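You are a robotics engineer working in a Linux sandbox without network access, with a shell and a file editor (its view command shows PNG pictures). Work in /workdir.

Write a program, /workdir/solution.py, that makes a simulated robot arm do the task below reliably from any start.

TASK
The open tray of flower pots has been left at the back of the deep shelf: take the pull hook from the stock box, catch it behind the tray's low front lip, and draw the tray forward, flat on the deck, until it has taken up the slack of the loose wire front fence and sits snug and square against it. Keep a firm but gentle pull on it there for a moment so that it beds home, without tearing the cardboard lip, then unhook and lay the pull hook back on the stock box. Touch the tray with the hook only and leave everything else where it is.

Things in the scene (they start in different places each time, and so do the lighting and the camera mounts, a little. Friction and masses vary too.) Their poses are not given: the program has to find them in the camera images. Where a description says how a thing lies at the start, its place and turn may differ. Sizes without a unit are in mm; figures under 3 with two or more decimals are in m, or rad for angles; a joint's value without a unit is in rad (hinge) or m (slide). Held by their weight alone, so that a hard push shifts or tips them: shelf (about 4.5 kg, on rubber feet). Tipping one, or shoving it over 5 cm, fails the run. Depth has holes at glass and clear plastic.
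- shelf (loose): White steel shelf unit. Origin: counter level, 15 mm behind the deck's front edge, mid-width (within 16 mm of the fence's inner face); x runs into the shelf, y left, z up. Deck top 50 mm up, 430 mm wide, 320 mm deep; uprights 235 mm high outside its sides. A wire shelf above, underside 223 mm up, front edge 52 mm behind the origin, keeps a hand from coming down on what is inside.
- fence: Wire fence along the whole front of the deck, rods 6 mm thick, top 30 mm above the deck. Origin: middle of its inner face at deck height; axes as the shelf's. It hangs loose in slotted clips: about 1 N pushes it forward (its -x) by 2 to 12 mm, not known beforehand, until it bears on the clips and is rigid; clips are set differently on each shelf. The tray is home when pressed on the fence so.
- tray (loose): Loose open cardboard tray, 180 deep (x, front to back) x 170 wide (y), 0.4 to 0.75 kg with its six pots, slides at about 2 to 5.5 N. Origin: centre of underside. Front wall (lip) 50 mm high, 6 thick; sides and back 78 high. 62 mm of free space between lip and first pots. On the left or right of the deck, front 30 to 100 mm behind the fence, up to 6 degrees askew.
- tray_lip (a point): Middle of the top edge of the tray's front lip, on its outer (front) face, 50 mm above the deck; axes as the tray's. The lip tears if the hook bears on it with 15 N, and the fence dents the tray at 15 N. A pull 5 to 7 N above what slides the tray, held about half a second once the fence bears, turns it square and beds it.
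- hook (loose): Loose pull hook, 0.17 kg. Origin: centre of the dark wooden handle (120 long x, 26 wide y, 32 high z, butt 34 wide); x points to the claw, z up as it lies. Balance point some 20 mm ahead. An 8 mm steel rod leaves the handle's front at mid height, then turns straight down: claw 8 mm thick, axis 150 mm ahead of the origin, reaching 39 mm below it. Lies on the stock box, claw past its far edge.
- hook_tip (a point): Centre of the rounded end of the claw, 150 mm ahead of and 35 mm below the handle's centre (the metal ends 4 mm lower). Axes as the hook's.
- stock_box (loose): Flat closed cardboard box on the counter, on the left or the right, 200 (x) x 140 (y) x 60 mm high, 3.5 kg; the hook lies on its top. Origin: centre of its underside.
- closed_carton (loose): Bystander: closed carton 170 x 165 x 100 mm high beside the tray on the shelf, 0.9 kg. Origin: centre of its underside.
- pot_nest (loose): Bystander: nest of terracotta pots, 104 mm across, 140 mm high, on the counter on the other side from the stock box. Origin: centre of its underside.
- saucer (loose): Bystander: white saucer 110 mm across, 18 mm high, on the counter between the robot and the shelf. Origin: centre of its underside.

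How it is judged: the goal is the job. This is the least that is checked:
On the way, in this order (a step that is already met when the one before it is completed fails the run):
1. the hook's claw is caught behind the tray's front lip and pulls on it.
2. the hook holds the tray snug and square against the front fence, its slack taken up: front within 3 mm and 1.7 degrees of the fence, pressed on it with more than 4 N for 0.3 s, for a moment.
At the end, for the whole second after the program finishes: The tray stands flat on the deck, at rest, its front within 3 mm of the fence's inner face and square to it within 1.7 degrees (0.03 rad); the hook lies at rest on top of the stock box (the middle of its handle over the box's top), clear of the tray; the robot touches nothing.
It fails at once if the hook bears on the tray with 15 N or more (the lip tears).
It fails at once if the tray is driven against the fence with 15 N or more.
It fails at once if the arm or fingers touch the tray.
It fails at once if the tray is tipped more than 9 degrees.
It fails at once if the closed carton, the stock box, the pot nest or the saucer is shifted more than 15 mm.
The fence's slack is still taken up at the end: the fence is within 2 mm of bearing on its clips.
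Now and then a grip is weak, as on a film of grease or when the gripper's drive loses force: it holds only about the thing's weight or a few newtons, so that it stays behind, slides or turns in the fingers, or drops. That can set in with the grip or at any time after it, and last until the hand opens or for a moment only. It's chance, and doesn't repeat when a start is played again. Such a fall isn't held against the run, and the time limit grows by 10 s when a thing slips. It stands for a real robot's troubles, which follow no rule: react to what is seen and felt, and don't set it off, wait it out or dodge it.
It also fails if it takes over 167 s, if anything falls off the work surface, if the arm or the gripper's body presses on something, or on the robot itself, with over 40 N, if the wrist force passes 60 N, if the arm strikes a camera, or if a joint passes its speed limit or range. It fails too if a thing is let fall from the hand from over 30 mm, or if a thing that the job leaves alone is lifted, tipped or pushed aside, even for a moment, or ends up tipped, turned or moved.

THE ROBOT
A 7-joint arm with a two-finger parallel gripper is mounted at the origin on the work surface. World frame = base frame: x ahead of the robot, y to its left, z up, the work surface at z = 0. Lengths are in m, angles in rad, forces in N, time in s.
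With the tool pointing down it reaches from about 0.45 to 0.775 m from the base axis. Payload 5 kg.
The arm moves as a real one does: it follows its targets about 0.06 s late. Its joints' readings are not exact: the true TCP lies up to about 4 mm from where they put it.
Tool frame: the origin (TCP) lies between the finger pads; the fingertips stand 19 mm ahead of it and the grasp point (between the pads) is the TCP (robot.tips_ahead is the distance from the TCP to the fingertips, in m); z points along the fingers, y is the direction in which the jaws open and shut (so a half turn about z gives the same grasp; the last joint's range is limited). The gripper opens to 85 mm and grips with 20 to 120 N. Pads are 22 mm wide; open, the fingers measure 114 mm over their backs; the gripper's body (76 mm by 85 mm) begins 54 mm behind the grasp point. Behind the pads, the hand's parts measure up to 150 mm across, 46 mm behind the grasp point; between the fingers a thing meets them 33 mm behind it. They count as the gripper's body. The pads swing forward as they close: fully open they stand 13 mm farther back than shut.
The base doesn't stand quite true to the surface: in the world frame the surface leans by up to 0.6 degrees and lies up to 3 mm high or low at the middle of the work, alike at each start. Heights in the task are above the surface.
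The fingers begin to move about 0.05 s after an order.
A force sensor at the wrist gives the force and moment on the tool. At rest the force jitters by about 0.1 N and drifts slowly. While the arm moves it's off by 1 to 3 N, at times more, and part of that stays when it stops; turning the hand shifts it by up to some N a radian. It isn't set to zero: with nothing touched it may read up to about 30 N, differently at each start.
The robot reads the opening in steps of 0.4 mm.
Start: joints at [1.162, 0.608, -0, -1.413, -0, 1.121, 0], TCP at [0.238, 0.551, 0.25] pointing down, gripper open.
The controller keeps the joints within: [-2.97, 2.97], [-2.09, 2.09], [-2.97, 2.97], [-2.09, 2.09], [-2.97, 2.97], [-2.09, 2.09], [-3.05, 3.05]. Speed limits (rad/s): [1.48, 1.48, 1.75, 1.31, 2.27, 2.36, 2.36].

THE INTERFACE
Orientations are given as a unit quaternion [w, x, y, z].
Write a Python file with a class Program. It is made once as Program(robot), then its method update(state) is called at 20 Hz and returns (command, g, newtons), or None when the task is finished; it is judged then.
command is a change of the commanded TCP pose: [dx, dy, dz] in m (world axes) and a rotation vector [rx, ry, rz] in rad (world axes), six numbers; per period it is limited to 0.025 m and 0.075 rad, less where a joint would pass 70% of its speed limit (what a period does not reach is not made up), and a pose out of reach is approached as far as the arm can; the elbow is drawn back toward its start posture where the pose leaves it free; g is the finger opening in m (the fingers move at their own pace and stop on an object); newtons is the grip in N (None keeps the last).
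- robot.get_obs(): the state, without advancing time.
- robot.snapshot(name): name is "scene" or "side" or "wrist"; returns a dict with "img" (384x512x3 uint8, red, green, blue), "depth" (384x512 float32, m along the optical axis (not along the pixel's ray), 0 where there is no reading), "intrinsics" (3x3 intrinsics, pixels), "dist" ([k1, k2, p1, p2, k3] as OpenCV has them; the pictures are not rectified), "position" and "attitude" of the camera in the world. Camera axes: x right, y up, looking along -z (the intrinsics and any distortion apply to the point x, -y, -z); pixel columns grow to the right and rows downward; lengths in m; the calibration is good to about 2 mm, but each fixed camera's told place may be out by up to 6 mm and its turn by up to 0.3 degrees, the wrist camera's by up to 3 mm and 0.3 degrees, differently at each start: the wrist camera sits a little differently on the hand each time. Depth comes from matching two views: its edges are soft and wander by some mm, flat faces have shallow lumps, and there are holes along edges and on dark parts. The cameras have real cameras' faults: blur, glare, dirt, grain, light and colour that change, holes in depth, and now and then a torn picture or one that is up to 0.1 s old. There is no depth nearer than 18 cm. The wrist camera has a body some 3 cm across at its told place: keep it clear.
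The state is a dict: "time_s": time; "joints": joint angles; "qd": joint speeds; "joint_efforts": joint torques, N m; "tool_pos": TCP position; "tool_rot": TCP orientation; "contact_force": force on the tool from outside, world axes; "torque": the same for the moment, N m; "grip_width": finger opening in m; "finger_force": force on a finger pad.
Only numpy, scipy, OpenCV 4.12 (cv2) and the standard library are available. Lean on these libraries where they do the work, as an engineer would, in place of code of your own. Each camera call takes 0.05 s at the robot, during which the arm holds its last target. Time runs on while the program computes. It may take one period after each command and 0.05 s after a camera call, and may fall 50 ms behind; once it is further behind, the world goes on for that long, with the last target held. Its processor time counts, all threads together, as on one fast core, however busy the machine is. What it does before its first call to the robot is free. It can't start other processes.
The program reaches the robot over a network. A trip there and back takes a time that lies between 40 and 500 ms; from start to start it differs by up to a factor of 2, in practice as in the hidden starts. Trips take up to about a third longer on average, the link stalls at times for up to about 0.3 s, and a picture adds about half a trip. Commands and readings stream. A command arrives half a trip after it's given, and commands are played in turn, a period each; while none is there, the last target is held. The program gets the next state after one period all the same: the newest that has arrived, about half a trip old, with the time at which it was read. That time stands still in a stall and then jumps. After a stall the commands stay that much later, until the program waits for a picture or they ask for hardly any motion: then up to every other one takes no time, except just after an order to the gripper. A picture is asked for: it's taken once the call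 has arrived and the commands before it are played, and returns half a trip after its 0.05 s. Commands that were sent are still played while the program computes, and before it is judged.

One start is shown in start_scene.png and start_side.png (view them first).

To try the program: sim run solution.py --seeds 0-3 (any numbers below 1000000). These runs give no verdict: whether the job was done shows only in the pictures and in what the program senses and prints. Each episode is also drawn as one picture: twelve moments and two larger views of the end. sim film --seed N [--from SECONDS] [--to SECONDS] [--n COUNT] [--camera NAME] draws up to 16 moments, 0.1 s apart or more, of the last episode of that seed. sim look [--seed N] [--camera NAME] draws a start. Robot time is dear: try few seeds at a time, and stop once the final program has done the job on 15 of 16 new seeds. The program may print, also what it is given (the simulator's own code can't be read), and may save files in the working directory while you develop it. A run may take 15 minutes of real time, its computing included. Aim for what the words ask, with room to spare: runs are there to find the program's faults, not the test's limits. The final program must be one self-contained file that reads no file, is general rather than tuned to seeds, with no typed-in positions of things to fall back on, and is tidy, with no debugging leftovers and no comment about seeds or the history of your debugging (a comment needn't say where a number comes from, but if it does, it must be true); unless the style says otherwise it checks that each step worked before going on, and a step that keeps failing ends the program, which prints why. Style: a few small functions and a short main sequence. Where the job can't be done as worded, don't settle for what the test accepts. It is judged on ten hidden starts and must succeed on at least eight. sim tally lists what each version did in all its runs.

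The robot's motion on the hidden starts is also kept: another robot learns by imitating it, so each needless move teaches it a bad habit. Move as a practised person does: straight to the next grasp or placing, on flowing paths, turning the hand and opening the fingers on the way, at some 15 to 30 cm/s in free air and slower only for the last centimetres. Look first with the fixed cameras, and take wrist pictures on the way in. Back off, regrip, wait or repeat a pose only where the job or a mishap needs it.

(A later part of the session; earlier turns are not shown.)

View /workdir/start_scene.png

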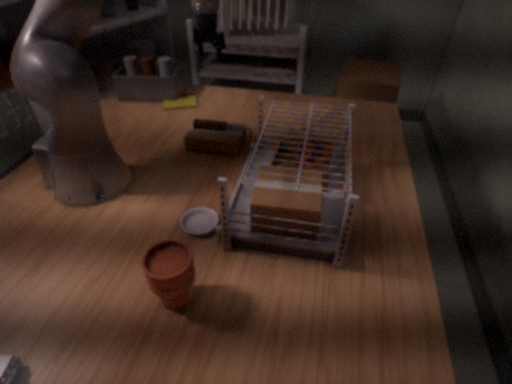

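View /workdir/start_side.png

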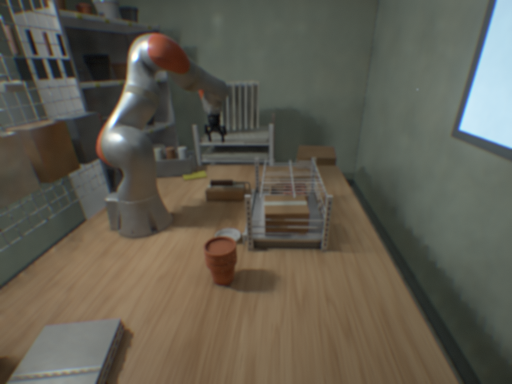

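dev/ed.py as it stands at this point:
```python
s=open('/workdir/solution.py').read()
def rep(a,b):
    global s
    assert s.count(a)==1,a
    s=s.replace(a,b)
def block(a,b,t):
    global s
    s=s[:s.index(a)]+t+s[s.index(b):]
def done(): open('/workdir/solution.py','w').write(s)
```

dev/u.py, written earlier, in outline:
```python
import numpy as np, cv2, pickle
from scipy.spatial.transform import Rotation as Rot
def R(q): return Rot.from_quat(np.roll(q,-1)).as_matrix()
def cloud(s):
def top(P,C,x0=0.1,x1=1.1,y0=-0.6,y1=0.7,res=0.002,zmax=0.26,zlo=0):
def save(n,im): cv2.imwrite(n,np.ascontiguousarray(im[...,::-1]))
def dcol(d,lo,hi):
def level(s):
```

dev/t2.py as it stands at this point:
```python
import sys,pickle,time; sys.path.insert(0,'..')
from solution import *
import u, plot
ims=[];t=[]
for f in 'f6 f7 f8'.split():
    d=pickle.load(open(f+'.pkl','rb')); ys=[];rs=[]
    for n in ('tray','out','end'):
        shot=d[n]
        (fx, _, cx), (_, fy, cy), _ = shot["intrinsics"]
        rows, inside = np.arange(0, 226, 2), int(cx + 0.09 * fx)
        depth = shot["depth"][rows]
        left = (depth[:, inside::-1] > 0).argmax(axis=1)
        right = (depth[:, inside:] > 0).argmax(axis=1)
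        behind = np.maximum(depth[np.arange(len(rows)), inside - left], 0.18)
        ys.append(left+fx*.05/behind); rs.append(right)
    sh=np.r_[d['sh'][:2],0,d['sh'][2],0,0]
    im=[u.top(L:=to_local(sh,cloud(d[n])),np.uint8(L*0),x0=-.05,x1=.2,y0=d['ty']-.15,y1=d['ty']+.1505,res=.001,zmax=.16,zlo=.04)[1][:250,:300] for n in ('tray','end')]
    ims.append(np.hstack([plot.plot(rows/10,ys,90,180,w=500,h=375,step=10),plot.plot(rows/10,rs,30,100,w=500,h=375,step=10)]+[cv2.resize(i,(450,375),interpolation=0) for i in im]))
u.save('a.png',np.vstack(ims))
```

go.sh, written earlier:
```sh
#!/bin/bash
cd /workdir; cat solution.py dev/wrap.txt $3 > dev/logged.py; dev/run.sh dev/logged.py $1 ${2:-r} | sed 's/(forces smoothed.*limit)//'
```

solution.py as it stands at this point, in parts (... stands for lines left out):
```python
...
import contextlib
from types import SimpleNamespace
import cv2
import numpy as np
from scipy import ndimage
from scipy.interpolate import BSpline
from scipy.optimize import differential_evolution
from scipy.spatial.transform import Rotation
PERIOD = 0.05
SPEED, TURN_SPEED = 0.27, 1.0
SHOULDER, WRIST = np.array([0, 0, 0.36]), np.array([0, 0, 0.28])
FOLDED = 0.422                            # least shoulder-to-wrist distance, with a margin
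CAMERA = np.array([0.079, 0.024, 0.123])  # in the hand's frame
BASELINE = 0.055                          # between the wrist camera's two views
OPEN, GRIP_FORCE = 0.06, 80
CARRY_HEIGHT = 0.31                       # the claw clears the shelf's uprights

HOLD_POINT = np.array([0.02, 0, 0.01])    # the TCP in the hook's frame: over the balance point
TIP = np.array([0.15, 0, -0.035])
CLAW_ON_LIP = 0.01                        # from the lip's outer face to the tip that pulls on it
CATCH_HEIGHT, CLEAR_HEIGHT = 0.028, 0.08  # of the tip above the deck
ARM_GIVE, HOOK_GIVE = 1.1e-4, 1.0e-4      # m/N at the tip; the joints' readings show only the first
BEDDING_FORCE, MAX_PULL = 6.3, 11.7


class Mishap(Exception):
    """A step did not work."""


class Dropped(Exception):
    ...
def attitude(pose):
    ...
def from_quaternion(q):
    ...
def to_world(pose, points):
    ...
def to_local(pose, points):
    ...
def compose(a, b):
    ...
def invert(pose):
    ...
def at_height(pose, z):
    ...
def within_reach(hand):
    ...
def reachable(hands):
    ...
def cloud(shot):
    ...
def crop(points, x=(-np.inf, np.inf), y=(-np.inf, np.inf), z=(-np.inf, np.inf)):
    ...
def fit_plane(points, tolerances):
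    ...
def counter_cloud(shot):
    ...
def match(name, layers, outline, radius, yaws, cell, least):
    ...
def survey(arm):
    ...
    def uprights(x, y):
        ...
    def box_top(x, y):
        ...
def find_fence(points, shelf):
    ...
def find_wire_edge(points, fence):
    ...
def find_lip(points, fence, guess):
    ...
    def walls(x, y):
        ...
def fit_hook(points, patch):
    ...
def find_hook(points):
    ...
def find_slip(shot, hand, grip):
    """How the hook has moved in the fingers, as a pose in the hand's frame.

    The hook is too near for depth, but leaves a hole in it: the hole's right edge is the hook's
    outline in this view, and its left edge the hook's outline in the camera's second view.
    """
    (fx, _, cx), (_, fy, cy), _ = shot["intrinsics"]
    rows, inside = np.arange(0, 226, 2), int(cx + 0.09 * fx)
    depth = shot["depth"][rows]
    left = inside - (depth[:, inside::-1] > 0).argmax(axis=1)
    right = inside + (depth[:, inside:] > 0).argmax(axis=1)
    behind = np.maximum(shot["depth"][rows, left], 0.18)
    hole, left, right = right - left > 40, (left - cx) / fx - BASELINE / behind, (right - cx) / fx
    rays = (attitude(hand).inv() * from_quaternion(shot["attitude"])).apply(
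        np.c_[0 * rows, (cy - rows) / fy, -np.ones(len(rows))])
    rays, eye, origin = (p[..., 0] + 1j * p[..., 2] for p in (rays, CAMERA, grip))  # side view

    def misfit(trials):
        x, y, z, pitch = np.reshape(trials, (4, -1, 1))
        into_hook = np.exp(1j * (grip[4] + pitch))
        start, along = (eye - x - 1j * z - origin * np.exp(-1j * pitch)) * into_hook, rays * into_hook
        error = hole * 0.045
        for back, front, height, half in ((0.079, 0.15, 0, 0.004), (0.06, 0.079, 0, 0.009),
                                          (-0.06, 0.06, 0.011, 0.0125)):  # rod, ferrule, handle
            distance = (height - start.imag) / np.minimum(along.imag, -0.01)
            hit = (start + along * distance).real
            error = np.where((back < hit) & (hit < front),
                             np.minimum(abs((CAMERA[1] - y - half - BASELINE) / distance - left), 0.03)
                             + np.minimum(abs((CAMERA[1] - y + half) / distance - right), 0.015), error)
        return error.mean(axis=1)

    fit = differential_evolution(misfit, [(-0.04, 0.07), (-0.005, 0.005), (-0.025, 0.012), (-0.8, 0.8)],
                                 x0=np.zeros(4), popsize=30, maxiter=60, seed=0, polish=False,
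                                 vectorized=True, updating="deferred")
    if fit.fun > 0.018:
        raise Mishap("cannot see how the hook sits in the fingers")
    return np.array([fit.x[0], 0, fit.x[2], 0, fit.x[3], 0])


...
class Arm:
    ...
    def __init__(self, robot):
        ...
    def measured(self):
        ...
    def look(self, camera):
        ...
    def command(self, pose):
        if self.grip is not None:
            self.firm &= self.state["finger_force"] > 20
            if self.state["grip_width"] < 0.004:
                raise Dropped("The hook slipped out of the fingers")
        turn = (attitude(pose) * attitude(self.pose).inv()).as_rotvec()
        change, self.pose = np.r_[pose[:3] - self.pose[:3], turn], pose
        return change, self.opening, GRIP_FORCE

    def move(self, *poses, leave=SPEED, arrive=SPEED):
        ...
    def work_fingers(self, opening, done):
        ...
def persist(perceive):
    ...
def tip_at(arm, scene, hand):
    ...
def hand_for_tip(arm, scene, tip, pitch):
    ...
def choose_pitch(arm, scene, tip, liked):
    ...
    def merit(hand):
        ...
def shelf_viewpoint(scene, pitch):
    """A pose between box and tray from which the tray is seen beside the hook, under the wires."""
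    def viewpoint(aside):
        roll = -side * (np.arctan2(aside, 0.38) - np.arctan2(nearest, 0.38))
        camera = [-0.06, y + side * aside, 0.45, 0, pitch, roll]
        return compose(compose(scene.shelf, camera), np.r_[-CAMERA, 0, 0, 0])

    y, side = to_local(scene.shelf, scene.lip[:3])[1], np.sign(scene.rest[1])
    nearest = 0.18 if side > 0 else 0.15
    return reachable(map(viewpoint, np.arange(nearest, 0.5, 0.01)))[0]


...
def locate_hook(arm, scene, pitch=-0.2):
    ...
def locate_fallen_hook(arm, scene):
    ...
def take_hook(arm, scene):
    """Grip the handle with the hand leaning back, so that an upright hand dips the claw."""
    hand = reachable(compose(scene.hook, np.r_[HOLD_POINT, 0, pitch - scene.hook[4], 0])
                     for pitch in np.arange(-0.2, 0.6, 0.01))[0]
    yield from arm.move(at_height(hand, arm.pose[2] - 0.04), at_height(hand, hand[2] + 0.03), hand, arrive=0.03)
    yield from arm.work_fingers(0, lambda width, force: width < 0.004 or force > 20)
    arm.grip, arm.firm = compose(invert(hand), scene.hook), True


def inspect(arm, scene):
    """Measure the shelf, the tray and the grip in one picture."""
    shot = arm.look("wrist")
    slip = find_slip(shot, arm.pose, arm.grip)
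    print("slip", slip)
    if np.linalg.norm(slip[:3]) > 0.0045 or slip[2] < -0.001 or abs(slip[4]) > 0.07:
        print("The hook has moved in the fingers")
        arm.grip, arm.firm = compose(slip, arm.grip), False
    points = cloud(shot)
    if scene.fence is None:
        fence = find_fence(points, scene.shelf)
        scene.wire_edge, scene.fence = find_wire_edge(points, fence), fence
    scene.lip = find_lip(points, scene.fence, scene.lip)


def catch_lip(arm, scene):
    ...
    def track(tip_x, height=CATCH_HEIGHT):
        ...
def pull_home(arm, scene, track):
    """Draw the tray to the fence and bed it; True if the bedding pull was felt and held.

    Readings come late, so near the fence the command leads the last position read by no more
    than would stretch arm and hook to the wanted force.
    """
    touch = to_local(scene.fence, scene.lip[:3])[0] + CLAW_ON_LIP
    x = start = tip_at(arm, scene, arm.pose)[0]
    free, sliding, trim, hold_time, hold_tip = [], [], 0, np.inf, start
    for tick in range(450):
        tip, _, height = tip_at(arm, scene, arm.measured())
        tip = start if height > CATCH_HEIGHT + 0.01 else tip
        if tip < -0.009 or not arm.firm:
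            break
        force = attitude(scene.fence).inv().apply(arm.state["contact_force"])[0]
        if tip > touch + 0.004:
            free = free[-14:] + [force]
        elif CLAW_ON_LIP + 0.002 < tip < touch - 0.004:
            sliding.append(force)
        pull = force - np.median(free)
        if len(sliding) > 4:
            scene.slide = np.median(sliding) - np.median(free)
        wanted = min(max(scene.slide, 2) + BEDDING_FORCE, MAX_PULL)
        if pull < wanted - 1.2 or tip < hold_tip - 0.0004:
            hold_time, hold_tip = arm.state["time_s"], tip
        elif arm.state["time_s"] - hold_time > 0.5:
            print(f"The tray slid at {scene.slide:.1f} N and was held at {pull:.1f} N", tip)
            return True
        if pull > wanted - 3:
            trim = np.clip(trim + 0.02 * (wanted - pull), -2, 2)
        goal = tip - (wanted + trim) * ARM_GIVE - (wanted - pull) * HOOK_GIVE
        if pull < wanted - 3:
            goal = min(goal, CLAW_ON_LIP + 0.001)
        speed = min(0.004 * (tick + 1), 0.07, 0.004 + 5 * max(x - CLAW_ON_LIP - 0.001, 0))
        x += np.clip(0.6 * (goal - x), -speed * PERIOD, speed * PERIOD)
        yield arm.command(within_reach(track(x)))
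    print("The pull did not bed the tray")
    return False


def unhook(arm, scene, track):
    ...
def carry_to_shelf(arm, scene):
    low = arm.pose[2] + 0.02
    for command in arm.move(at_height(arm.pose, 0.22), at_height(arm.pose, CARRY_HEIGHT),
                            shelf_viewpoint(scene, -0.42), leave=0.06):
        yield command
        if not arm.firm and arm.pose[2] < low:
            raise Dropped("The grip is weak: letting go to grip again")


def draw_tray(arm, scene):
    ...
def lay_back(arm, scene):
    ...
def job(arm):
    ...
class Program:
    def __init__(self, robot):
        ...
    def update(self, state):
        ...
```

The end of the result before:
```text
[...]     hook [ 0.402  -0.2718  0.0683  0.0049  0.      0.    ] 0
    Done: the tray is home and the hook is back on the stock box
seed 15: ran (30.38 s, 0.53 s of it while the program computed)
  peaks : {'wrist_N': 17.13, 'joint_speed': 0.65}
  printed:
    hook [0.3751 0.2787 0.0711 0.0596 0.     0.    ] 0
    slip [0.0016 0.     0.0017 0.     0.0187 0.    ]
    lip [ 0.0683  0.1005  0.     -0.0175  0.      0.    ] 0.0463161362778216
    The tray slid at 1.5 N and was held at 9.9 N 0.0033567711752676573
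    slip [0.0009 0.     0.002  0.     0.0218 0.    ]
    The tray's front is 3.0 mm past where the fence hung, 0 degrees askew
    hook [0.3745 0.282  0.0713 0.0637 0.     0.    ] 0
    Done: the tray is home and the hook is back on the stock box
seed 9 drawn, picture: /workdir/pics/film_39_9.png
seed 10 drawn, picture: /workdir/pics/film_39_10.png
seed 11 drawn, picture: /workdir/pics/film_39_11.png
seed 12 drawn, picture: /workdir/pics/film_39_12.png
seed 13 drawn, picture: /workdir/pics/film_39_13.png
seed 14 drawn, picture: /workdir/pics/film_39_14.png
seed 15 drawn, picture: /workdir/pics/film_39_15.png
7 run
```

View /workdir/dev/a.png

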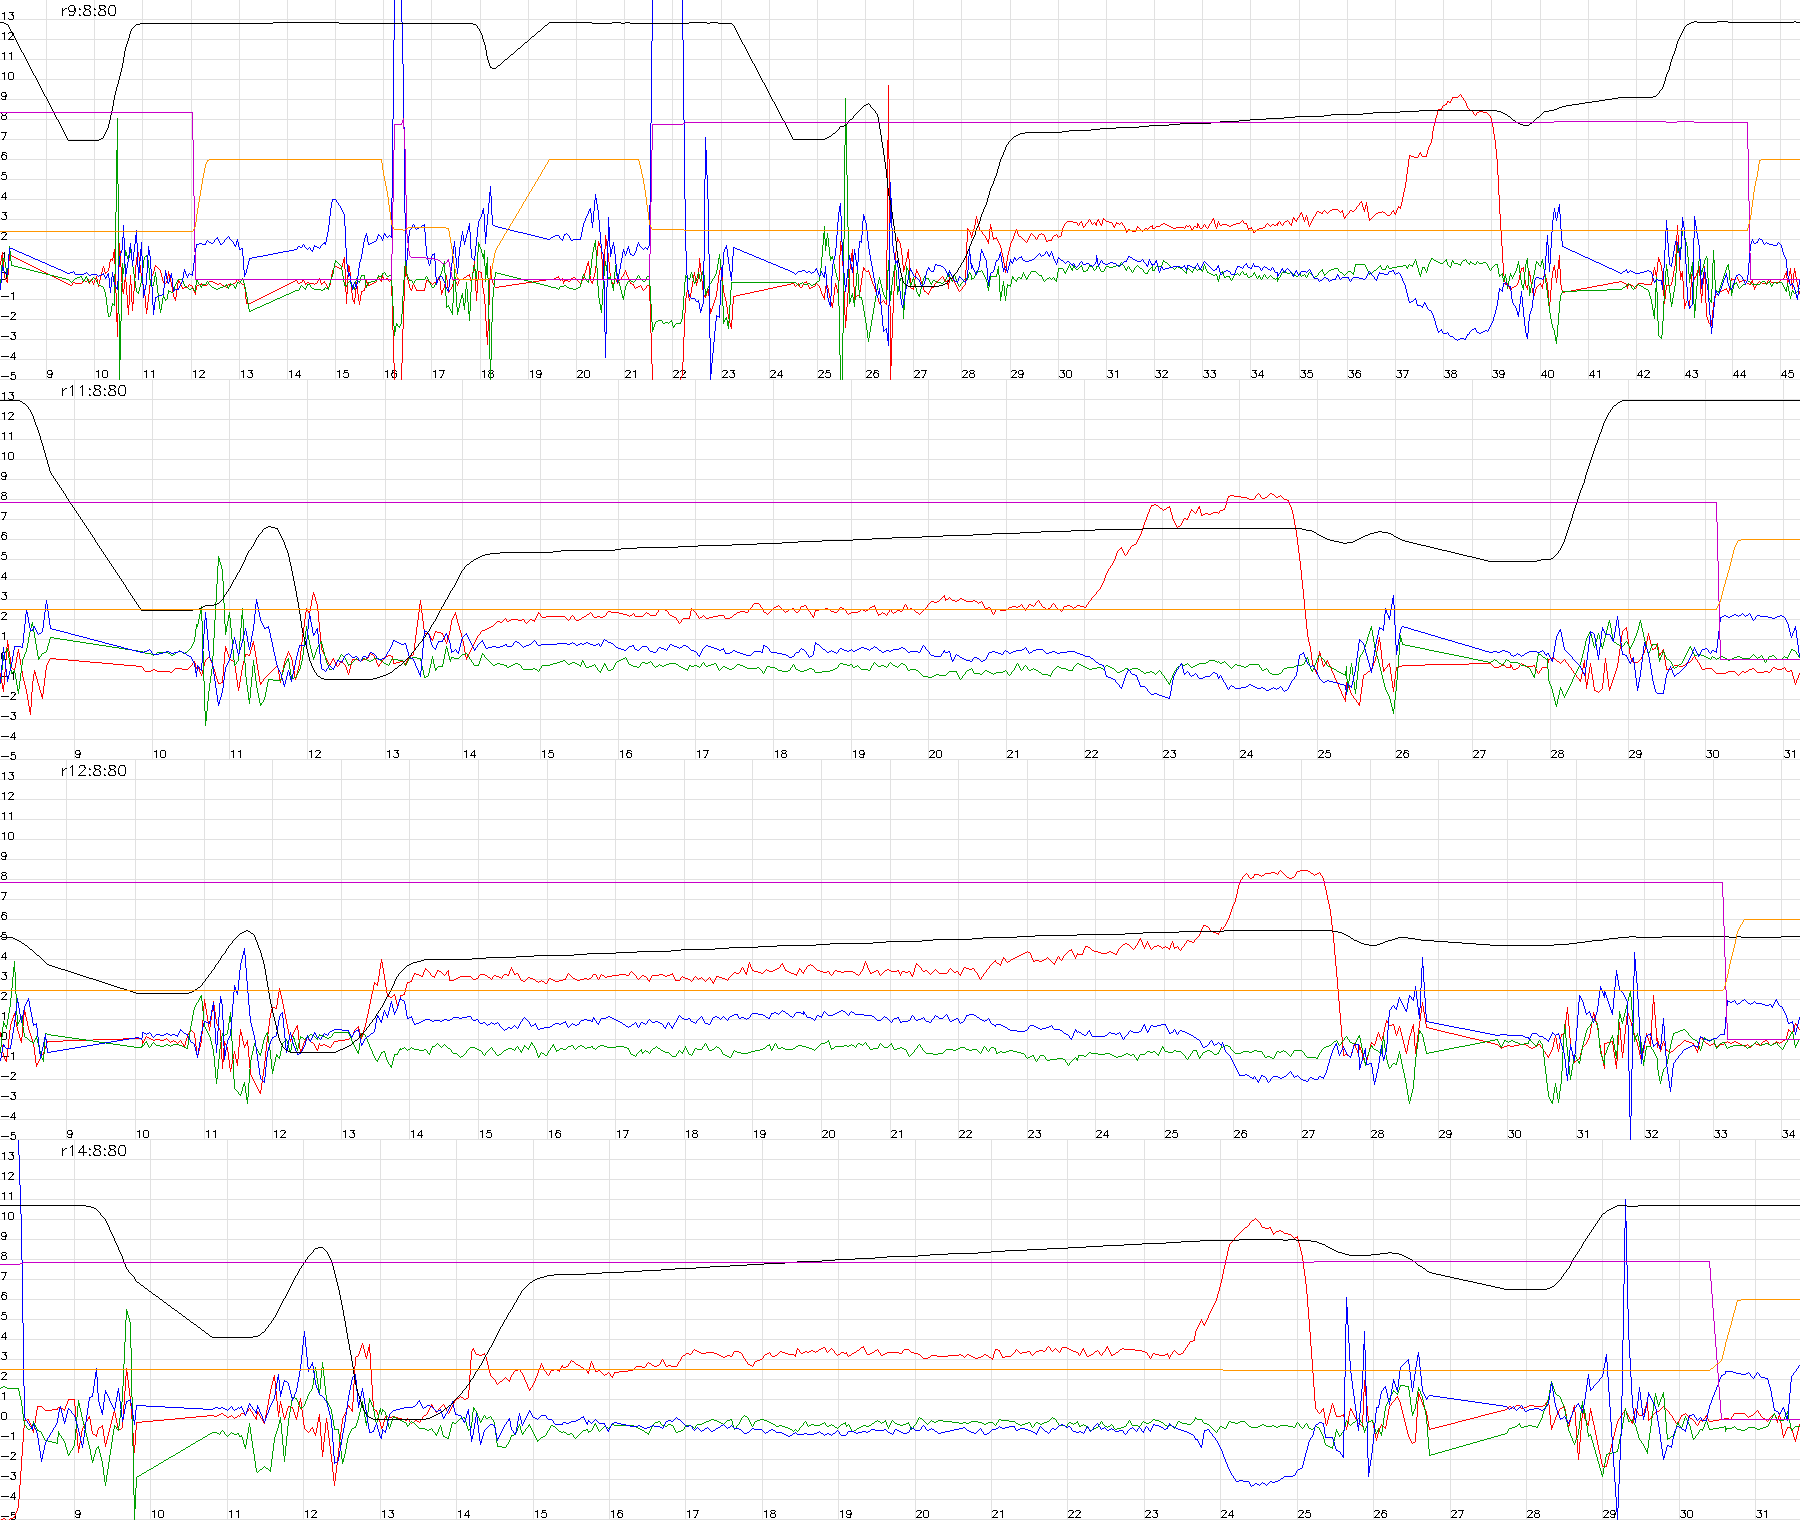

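```bash
cd /workdir/dev; cat > t3.py <<'E'
import pickle
src=open('../solution.py').read()
import numpy as np
np.set_printoptions(precision=4,suppress=True,linewidth=200)
S=[]
for i in (0,1,2,3,4,5,10,11,12,13,14,15):
    S+=[s for s in pickle.load(open(f'r{i}.pkl','rb'))['shots'] if s['grip'] is not None][:2]
for e,B,h in ((0,.055,.011),(1,.055,.011),(1.5,.055,.011),(1,.055,.0125),(1,.055,.014),(.5,.055,.013)):
    g={}; exec(src.replace("(left - cx)",f"(left + {e} - cx)").replace("(right - cx)",f"(right - {e} - cx)").replace("0.06, 0.011",f"0.06, {h}").replace("fit.x[3], 0])","fit.x[3], fit.fun])"),g); g['BASELINE']=B
    X=np.array([g['find_slip'](s,s['pose'],s['grip']) for s in S])[:,[0,2,4,5]]
    print(e,B,h,X.mean(0),X.min(0),X.max(0))
d=pickle.load(open('r9.pkl','rb'))
print([(round(s['time_s'],2),round(s['finger_force']),round(float(s['tool_pos'][2]),3)) for s in d['log'] if 5.5<s['time_s']<9])
E
OMP_NUM_THREADS=1 python3 t3.py
```

View /workdir/pics/film_39_14.png

```text
0 0.055 0.011 [0.0011 0.0021 0.0159 0.0065] [ 0.0006  0.0007 -0.0307  0.0046] [0.0028 0.0036 0.0343 0.0112]
1 0.055 0.011 [0.0011 0.0012 0.0236 0.0064] [ 0.0005 -0.0003 -0.0273  0.0045] [0.0029 0.0026 0.0395 0.0111]
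1.5 0.055 0.011 [0.0009 0.0006 0.0265 0.0064] [ 0.0002 -0.0006 -0.0192  0.0045] [0.0024 0.0021 0.0421 0.0111]
1 0.055 0.0125 [ 0.0004 -0.0008 -0.0006  0.0071] [-0.0004 -0.002  -0.0403  0.0051] [0.0018 0.0005 0.0162 0.0117]
1 0.055 0.014 [-0.0003 -0.003  -0.0301  0.0079] [-0.0008 -0.0046 -0.0769  0.0061] [ 0.0009 -0.0014 -0.0174  0.0125]
0.5 0.055 0.013 [ 0.0001 -0.0011 -0.0167  0.0075] [-0.0006 -0.0026 -0.0657  0.0057] [ 0.0018  0.0003 -0.0031  0.0121]
[(5.51, 0, 0.135), (5.56, 0, 0.124), (5.61, 0, 0.114), (5.63, 0, 0.109), (5.65, 0, 0.107), (5.7, 0, 0.1), (5.75, 0, 0.094), (5.8, 0, 0.089), (5.85, 0, 0.086), (5.96, 0, 0.082), (6.01, 0, 0.081), (6.06, 0, 0.08), (6.11, 0, 0.08), (6.12, 0, 0.08), (6.17, 0, 0.08), (6.22, 0, 0.08), (6.28, 0, 0.08), (6.33, 0, 0.08), (6.39, 0, 0.08), (6.44, 0, 0.08), (6.49, 0, 0.08), (6.54, 78, 0.08), (6.58, 78, 0.08), (6.62, 78, 0.08), (6.67, 78, 0.08), (6.72, 80, 0.08), (6.78, 31, 0.08), (6.84, 21, 0.08), (6.89, 20, 0.08), (6.94, 20, 0.08), (6.99, 20, 0.08), (7.04, 20, 0.08), (7.1, 20, 0.08), (7.15, 20, 0.08), (7.2, 20, 0.08), (7.25, 20, 0.08), (7.3, 20, 0.08), (7.35, 19, 0.082), (7.4, 18, 0.083), (7.45, 16, 0.087), (7.5, 85, 0.091), (7.54, 83, 0.096), (7.59, 83, 0.104), (7.64, 83, 0.114), (7.69, 83, 0.124), (7.74, 83, 0.136), (7.75, 83, 0.139), (7.79, 83, 0.149), (7.84, 83, 0.163), (7.89, 83, 0.176), (7.94, 83, 0.19), (8.03, 83, 0.214), (8.08, 83, 0.228), (8.13, 83, 0.241), (8.18, 84, 0.254), (8.22, 84, 0.264), (8.27, 84, 0.274)]
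```

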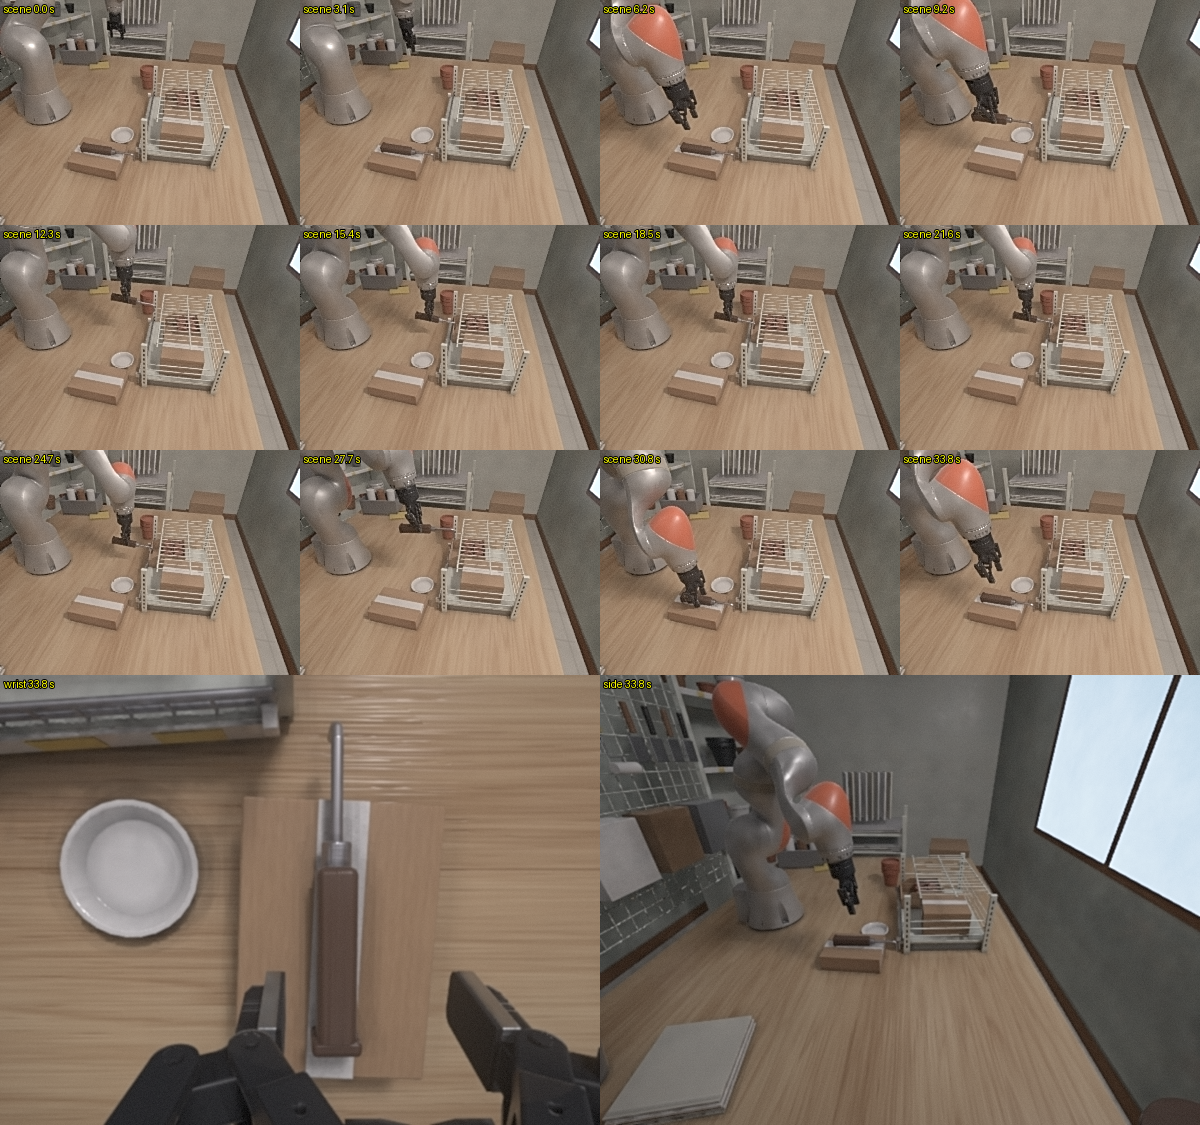

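```bash
cd /workdir/dev; python3 - <<'E'
from ed import *
rep("    hole, left, right = right - left > 40, (left - cx) / fx - BASELINE / behind, (right - cx) / fx\n","    hole = right - left > 40\n    left, right = (left + 1 - cx) / fx - BASELINE / behind, (right - 1 - cx) / fx\n")
rep("0.06, 0.011,","0.06, 0.012,")
rep('self.state["finger_force"] > 20','self.state["finger_force"] > 0.65 * GRIP_FORCE')
rep("force > 20)","force > 0.8 * GRIP_FORCE)")
rep("shelf_viewpoint(scene, -0.42), leave=0.06","shelf_viewpoint(scene, -0.42), leave=0.03")
rep("> 0.0045 or slip[2] < -0.001 or","> 0.0035 or")
rep("BEDDING_FORCE, MAX_PULL = 6.3, 11.7","BEDDING_FORCE, MAX_PULL = 6.3, 11.5")
rep("max(scene.slide, 2)","max(scene.slide, 1.5)")
block("        if pull > wanted - 3:","        yield arm.command(within",'''        if pull > wanted - 2:
            trim = np.clip(trim + 0.02 * (wanted - pull), -2, 2)
            goal = tip - (wanted + trim) * ARM_GIVE - (wanted - pull) * HOOK_GIVE
        else:
            goal = min(tip - (wanted + 1.2) * (ARM_GIVE + HOOK_GIVE) + pull * HOOK_GIVE, STILL_SLACK)
        speed = min(0.004 * (tick + 1), 0.07, 0.004 + 5 * max(x - STILL_SLACK, 0))
        x += np.clip(0.7 * (goal - x), -speed * PERIOD, speed * PERIOD)
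''')
rep("CATCH_HEIGHT, CLEAR_HEIGHT =","STILL_SLACK = CLAW_ON_LIP - 0.002         # with the tip this far behind it, the fence cannot bear yet\nCATCH_HEIGHT, CLEAR_HEIGHT =")
rep("if tip < -0.009","if tip < -0.011")
done()
E
cat > t2.py <<'E'
import sys,pickle,time; sys.path.insert(0,'..')
from solution import *
import u, plot
ims=[]
for f in sys.argv[1:]:
    d=pickle.load(open(f+'.pkl','rb')); ys=[];rs=[]; S=[s for s in d['shots'] if s['grip'] is not None][:2]
    for shot in S:
        print(f,shot['grip'],shot['pose'])
        (fx, _, cx), (_, fy, cy), _ = shot["intrinsics"]
        rows, inside = np.arange(0, 226, 2), int(cx + 0.09 * fx)
        depth = shot["depth"][rows]
        left = (depth[:, inside::-1] > 0).argmax(axis=1)
        right = (depth[:, inside:] > 0).argmax(axis=1)
        behind = np.maximum(depth[np.arange(len(rows)), inside - left], 0.18)
        ys.append(left+fx*.055/behind); rs.append(right)
    ims.append(np.hstack([plot.plot(rows/10,ys+rs,20,190,w=400,h=384,step=10),S[0]['img']]+[u.dcol(s['depth'],.18,.55) for s in (S[0],S[-1])]))
u.save('a.png',np.vstack(ims))
E
python3 t2.py r3 r1 r14 r2
```

View /workdir/dev/a.png

```text
r3 [-2.15880249e-02 -5.55111512e-17 -5.82727916e-03 -5.60038075e-17
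  2.00000000e-01 -2.13225690e-18] [ 0.48252094 -0.23861406  0.30547698  0.01745329 -0.42        0.        ]
r3 [-2.15880249e-02 -5.55111512e-17 -5.82727916e-03 -5.60038075e-17
  2.00000000e-01 -2.13225690e-18] [ 0.45835483 -0.23697978  0.31127886  0.01745329 -0.25        0.        ]
r1 [-2.15880249e-02 -5.55111512e-17 -5.82727916e-03  1.06023433e-18
  2.00000000e-01  1.05669785e-17] [ 4.81102983e-01 -3.21060070e-01  3.05476985e-01  6.98131701e-02
 -4.20000000e-01  1.38777878e-17]
r1 [-2.15880249e-02 -5.55111512e-17 -5.82727916e-03  1.06023433e-18
  2.00000000e-01  1.05669785e-17] [ 4.57213080e-01 -3.25392215e-01  3.11278859e-01  6.98131701e-02
 -2.50000000e-01 -6.93889390e-18]
r14 [-2.15880249e-02  1.66533454e-16 -5.82727916e-03  2.87146797e-19
  2.00000000e-01  2.86189002e-18] [ 4.87686567e-01 -9.40172576e-02  3.05476985e-01  6.98131701e-02
 -4.20000000e-01  1.38777878e-17]
r14 [-2.15880249e-02  1.66533454e-16 -5.82727916e-03  2.87146797e-19
  2.00000000e-01  2.86189002e-18] [ 4.63691439e-01 -9.68446145e-02  3.11278859e-01  6.98131701e-02
 -2.50000000e-01 -6.93889390e-18]
r2 [-2.15880249e-02  0.00000000e+00 -5.82727916e-03 -7.17718166e-18
  2.00000000e-01 -2.02769520e-18] [ 0.44205671  0.07627551  0.31630188 -0.06981317 -0.42       -0.28752544]
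r2 [-2.15880249e-02  0.00000000e+00 -5.82727916e-03 -7.17718166e-18
  2.00000000e-01 -2.02769520e-18] [ 0.41725946  0.01987639  0.31716445 -0.06981317 -0.25       -0.1753815 ]
```

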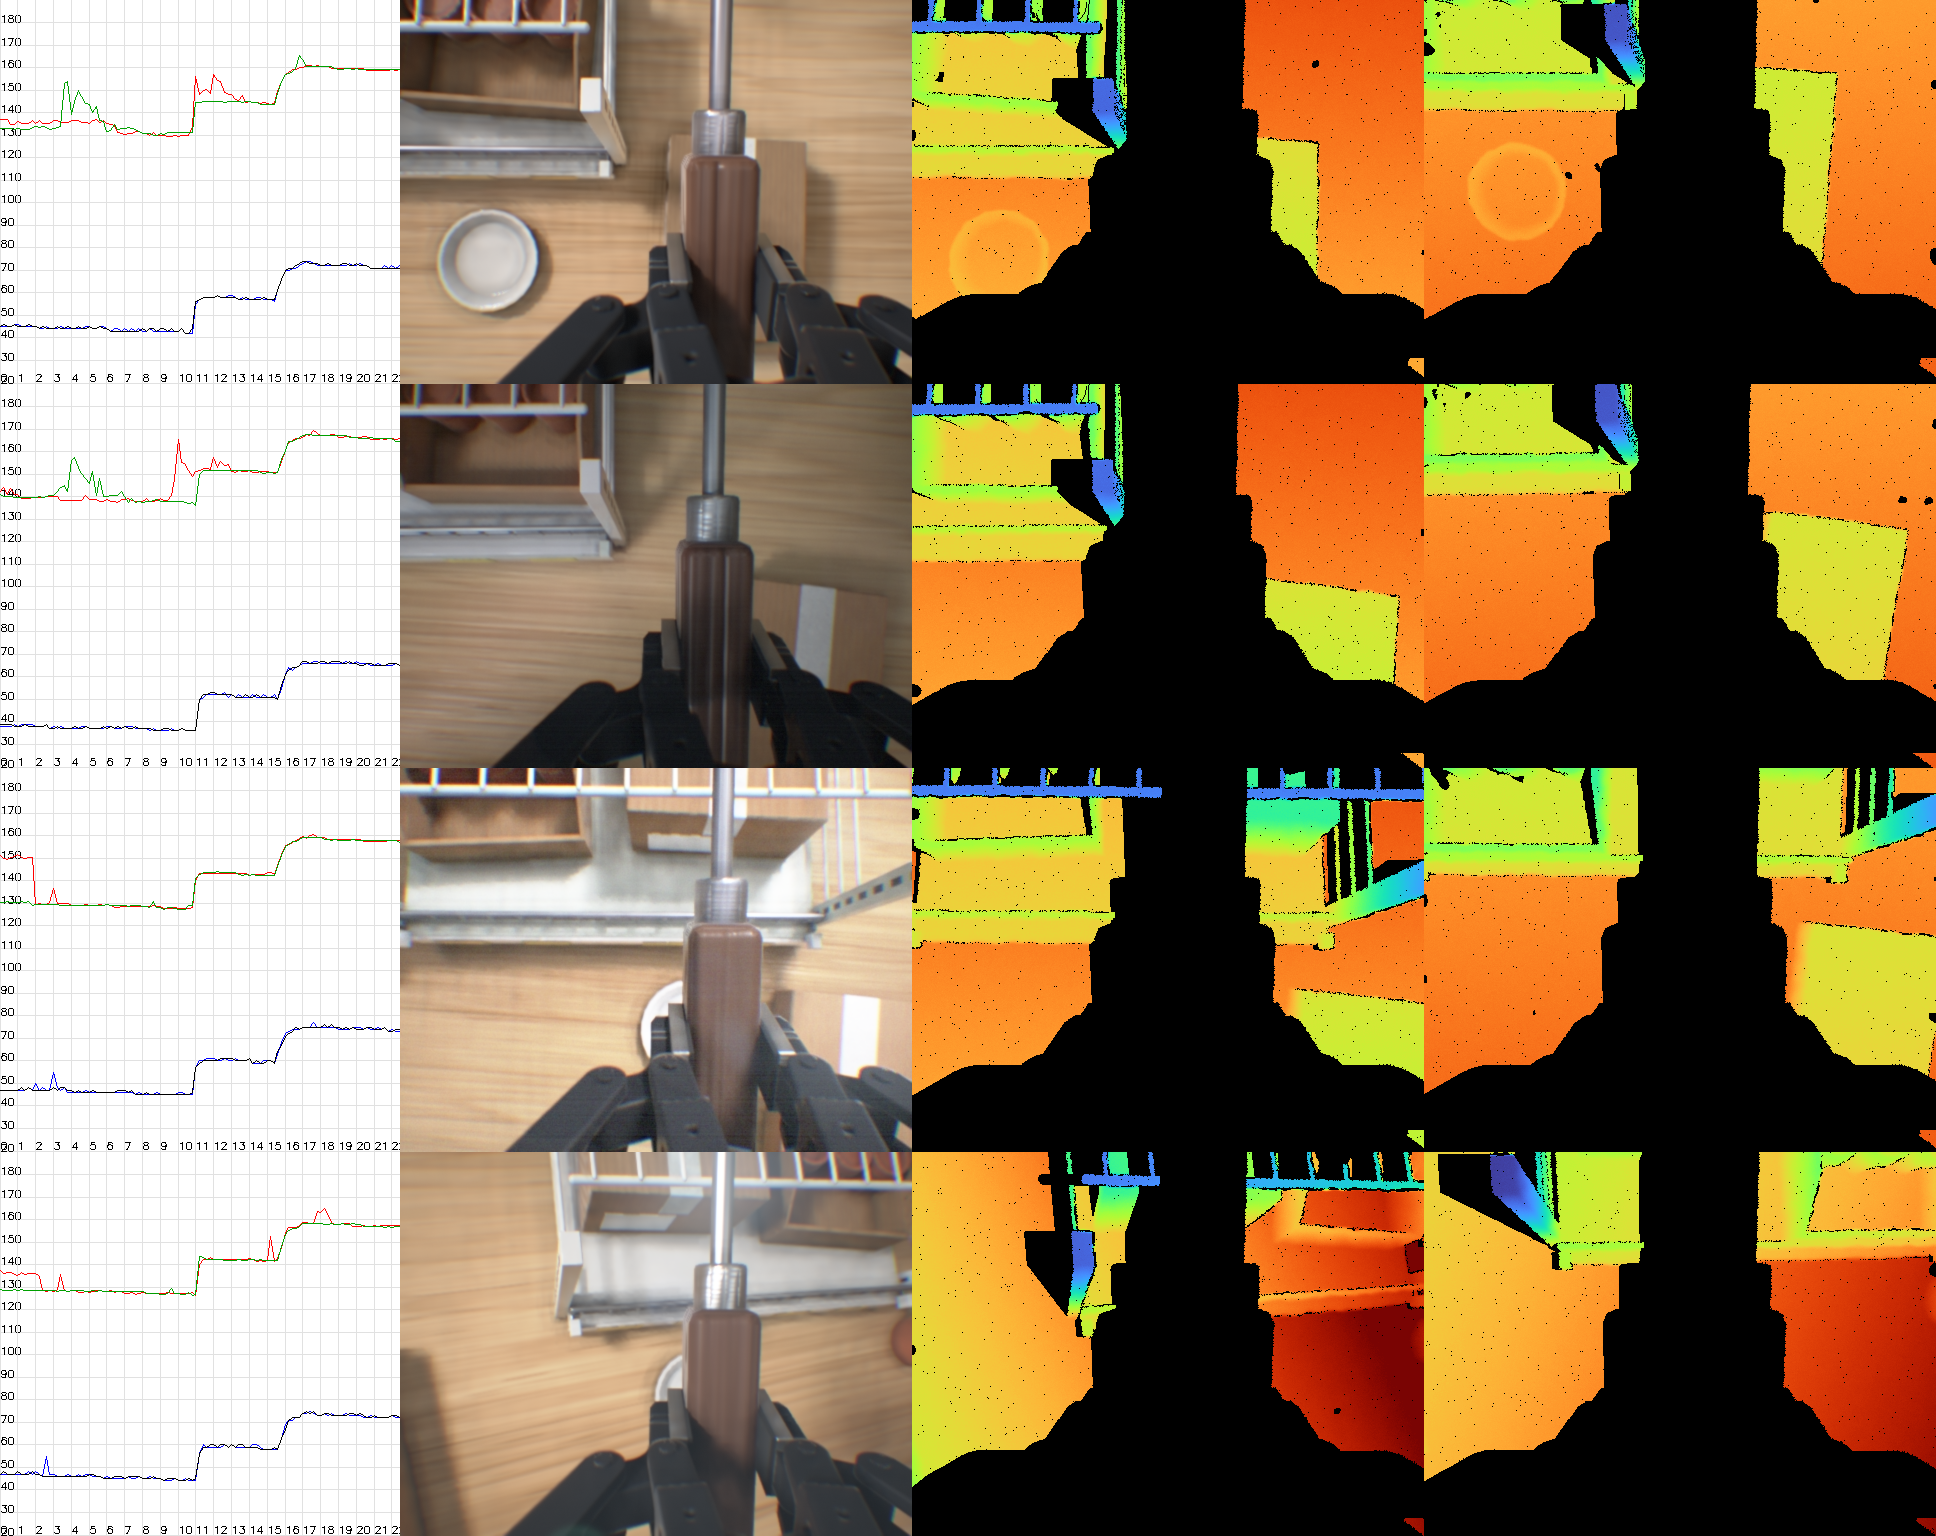

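```bash
cd /workdir/dev; python3 - <<'E'
from ed import *
rep('''                             np.minimum(abs((CAMERA[1] - y - half - BASELINE) / distance - left), 0.03)
                             + np.minimum(abs((CAMERA[1] - y + half) / distance - right), 0.015), error)''','''                             cost((CAMERA[1] - y - half - BASELINE) / distance - left)
                             + cost(right - (CAMERA[1] - y + half) / distance), error)''')
rep("    def misfit(trials):","""    def cost(wider):  # clutter behind the hook can widen the hole, but never narrow it
        return np.clip(0.4 * wider, 0, 0.015) + np.clip(-1.5 * wider, 0, 0.03)

    def misfit(trials):""")
rep("hole * 0.045","hole * 0.03")
rep("fit.fun > 0.018","fit.fun > 0.012")
rep("0.18 if side > 0 else 0.15","0.185 if side > 0 else 0.13")
done()
E
cat > t3.py <<'E'
import pickle
src=open('../solution.py').read()
import numpy as np
np.set_printoptions(precision=4,suppress=True,linewidth=200)
S=[]
for i in (0,1,2,3,4,5,10,11,12,13,14,15):
    S+=[s for s in pickle.load(open(f'r{i}.pkl','rb'))['shots'] if s['grip'] is not None][:2]
g={}; exec(src.replace("fit.x[3], 0])","fit.x[3], fit.fun])"),g)
X=np.array([g['find_slip'](s,s['pose'],s['grip']) for s in S])[:,[0,2,4,5]]
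print(X.mean(0),X.min(0),X.max(0))
# recover the true grip from a wrong belief
rng=np.random.default_rng(0)
for s in S[::2]:
    slip=np.r_[rng.uniform(-.03,.05),0,rng.uniform(-.02,.005),0,rng.uniform(-.5,.5),0]
    print(slip[::2],(g['find_slip'](s,s['pose'],g['compose'](g['invert'](slip),s['grip']))-slip)[[0,2,4,5]])
E
OMP_NUM_THREADS=1 python3 t3.py
cat > weak.txt <<'E'
_Q=Program
class Program(_Q):
    phase=0; g=.0252
    def update(s,st):
        s.ff=st['finger_force']
        if s.phase==1: st=dict(st,finger_force=79.,ff=s.ff)
        return _Q.update(s,st)
    def tamper(s,c,st,step):
        if s.phase==0 and 'catch_lip' in step: s.phase=1; s.g=st['grip_width']; s.n=0
        if s.phase==1:
            if c[1]>.03: s.phase=2; return c
            s.n+=1
            s.g+=np.clip((s.ff-2.5)*6e-7,-5e-6,4e-5)
            if s.n%10==0 and s.n<200: print('ff',round(s.ff,1),round(s.g,5),end='; ')
            return c[0],s.g,20
        return c
E
./go.sh 13 w dev/weak.txt
```

```text
[ 0.0002 -0.0009  0.0089  0.004 ] [-0.0005 -0.0022 -0.0136  0.0029] [0.0012 0.0008 0.0211 0.0074]
[ 0.021  -0.0133 -0.459 ] [ 0.     -0.0011  0.022   0.0074]
[-0.0287  0.0003  0.4128] [-0.0004 -0.0012 -0.0023  0.0046]
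[ 0.0185 -0.0018  0.0436] [-0.0001 -0.0022  0.0046  0.0044]
[ 0.0448  0.0004 -0.4973] [ 0.0009 -0.0013  0.0016  0.0048]
[ 0.0386 -0.0192  0.2297] [-0.     -0.0013  0.0119  0.004 ]
[-0.0159  0.0016  0.0415] [ 0.0002 -0.0012  0.0095  0.0035]
[-0.006  -0.0094 -0.4717] [ 0.0002 -0.0017 -0.0011  0.0037]
[-0.0201 -0.0032  0.1472] [0.0004 0.0002 0.0149 0.0044]
[ 0.0192 -0.0104  0.4972] [ 0.     -0.0012  0.0134  0.0036]
[ 0.0485 -0.0029  0.1505] [-0.0008  0.0001  0.0093  0.0041]
[ 0.0251 -0.0103 -0.3649] [ 0.001  -0.0007  0.0146  0.0044]
[ 0.0277 -0.0069 -0.1898] [ 0.0001 -0.0014  0.0108  0.0052]
seed 13: ran (72.71 s, 0.78 s of it while the program computed)
  peaks : {'wrist_N': 15.27, 'joint_speed': 0.5}
  printed:
    hook [0.3379 0.3964 0.0692 0.0727 0.     0.    ] 0
    The grip is weak: letting go to grip again
    hook [0.3383 0.395  0.0692 0.0773 0.     0.    ] 0
    slip [-0.0001  0.      0.0006  0.      0.0167  0.    ]
    lip [ 0.0749 -0.1053  0.     -0.0873  0.      0.    ] 0.051138654503684246
    ff 78.5 0.02489; ff 59.5 0.02527; ff 42.1 0.02556; ff 30.1 0.02575; ff 17.2 0.02587; ff 8.0 0.02592; ff 5.1 0.02595; ff 2.7 0.02596; ff 2.0 0.02595; ff 2.0 0.02595; ff 2.2 0.02595; ff 1.9 0.02595; ff 1.9 0.02594; ff 1.8 0.02594; ff 1.7 0.02593; ff 1.7 0.02593; ff 1.7 0.02593; ff 1.8 0.02592; ff 1.9 0.02592; The pull did not bed the tray
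    slip [ 0.0059  0.     -0.0038  0.     -0.0994  0.    ]
    The hook has moved in the fingers
    The tray's front is 3.4 mm past where the fence hung, 0 degrees askew
    hook [0.3382 0.3948 0.0694 0.0739 0.     0.    ] 0
    slip [-0.0001  0.      0.0009  0.      0.0198  0.    ]
    lip [-0.0027 -0.1039  0.      0.      0.      0.    ] 0.051138654503684246
    The tray slid at 2.2 N and was held at 10.2 N 0.0020847524043627174
    slip [-0.0001  0.      0.0008  0.      0.0185  0.    ]
    The tray's front is 3.5 mm past where the fence hung, 0 degrees askew
    hook [0.3382 0.3947 0.0693 0.0738 0.     0.    ] 0
    Done: the tray is home and the hook is back on the stock box
seed 13 drawn, picture: /workdir/pics/film_40_13.png
1 run
```

```bash
cd /workdir/dev; mk(){ cat > drop$1.txt <<E
_Q=Program
class Program(_Q):
    n=0
    def tamper(s,c,st,step):
        z=s.p.arm.pose[2]
        if s.n==0 and ($2): s.n=1; print('DROP',st['time_s'])
        if s.n>0: s.n+=1
        if $3<s.n<$3+8: return c[0],.029,20
        return c
E
}
mk A "'carry_to_shelf' in step and z>.2" 1; mk B "'pull_home' in step" 22; mk C "'catch_lip' in step and z<.27" 1
./go.sh 10 da dev/dropA.txt; ./go.sh 15 db dev/dropB.txt; ./go.sh 4 dc dev/dropC.txt
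```

```text
seed 10: ran (39.47 s, 0.52 s of it while the program computed)
  peaks : {'wrist_N': 20.0, 'joint_speed': 0.52}
  printed:
    hook [ 0.3572  0.2624  0.0676 -0.0493  0.      0.    ] 0
    DROP 7.2833
    The hook slipped out of the fingers
    Looking again: cannot see the hook
    Looking again: cannot see the hook
    hook [ 0.3562  0.2677  0.0676 -0.127   0.      0.    ] 0
    slip [-0.0006  0.     -0.0016  0.     -0.0038  0.    ]
    lip [ 0.0546 -0.1129  0.      0.0698  0.      0.    ] 0.048009087834563466
    The tray slid at 1.9 N and was held at 10.9 N 0.002066968362440017
    slip [ 0.0001  0.     -0.0013  0.      0.0105  0.    ]
    The tray's front is 2.6 mm past where the fence hung, 0 degrees askew
    hook [ 0.3604  0.2672  0.0677 -0.0503  0.      0.    ] 0
    Done: the tray is home and the hook is back on the stock box
seed 10 drawn, picture: /workdir/pics/film_41_10.png
1 run
seed 15: ran (66.25 s, 0.96 s of it while the program computed)
  peaks : {'wrist_N': 17.12, 'joint_speed': 0.65}
  printed:
    hook [0.3751 0.2787 0.0711 0.0596 0.     0.    ] 0
    slip [ 0.0003  0.     -0.0011  0.      0.0107  0.    ]
    lip [0.069  0.1001 0.     0.     0.     0.    ] 0.04643433567471018
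    DROP 12.0583
    The pull did not bed the tray
    The hook slipped out of the fingers
    hook [ 0.4972  0.2253  0.0801 -0.0386 -0.1325  0.    ] 0
    slip [-0.0012  0.     -0.0021  0.      0.298   0.    ]
    The hook has moved in the fingers
    hook [0.3871 0.2959 0.0713 0.0392 0.     0.    ] 0
    slip [ 0.001   0.     -0.001   0.      0.0156  0.    ]
    lip [ 0.0371  0.1     0.     -0.0175  0.      0.    ] 0.04643433567471018
    The pull did not bed the tray
    slip [ 0.001   0.     -0.0011  0.      0.0134  0.    ]
    The tray's front is -37.6 mm past where the fence hung, 0 degrees askew
    hook [0.3737 0.2817 0.0713 0.0605 0.     0.    ] 0
    slip [ 0.0005  0.     -0.0013  0.     -0.0013  0.    ]
    lip [0.0377 0.1001 0.     0.     0.     0.    ] 0.04643433567471018
    The tray slid at 1.7 N and was held at 10.6 N 0.002758561292870536
    slip [ 0.0008  0.     -0.0013  0.      0.0062  0.    ]
    The tray's front is 4.1 mm past where the fence hung, 0 degrees askew
    hook [0.3746 0.282  0.0713 0.0737 0.     0.    ] 0
    Done: the tray is home and the hook is back on the stock box
seed 15 drawn, picture: /workdir/pics/film_42_15.png
1 run
seed 4: ran (49.28 s, 0.35 s of it while the program computed)
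  peaks : {'wrist_N': 13.49, 'joint_speed': 0.7}
  printed:
    hook [0.4424 0.2972 0.067  0.0757 0.     0.    ] 0
    slip [ 0.0009  0.     -0.001   0.      0.01    0.    ]
    lip [ 0.0864 -0.1066  0.     -0.0524  0.      0.    ] 0.04827616965864511
    DROP 11.15
    The hook slipped out of the fingers
    hook [ 0.4384 -0.1554  0.0297 -0.0847 -0.3015  0.    ] -1
    hook [ 0.4463  0.2977  0.0661  0.0436  0.0448 -0.    ] -1
    hook [0.4333 0.2966 0.0665 0.0714 0.0407 0.    ] -1
    hook [ 0.4522  0.2979  0.066   0.0803  0.044  -0.    ] -1
    hook [0.4334 0.2968 0.0665 0.0787 0.0411 0.    ] -1
    Giving up: five tries were not enough
seed 4 drawn, picture: /workdir/pics/film_43_4.png
1 run
```

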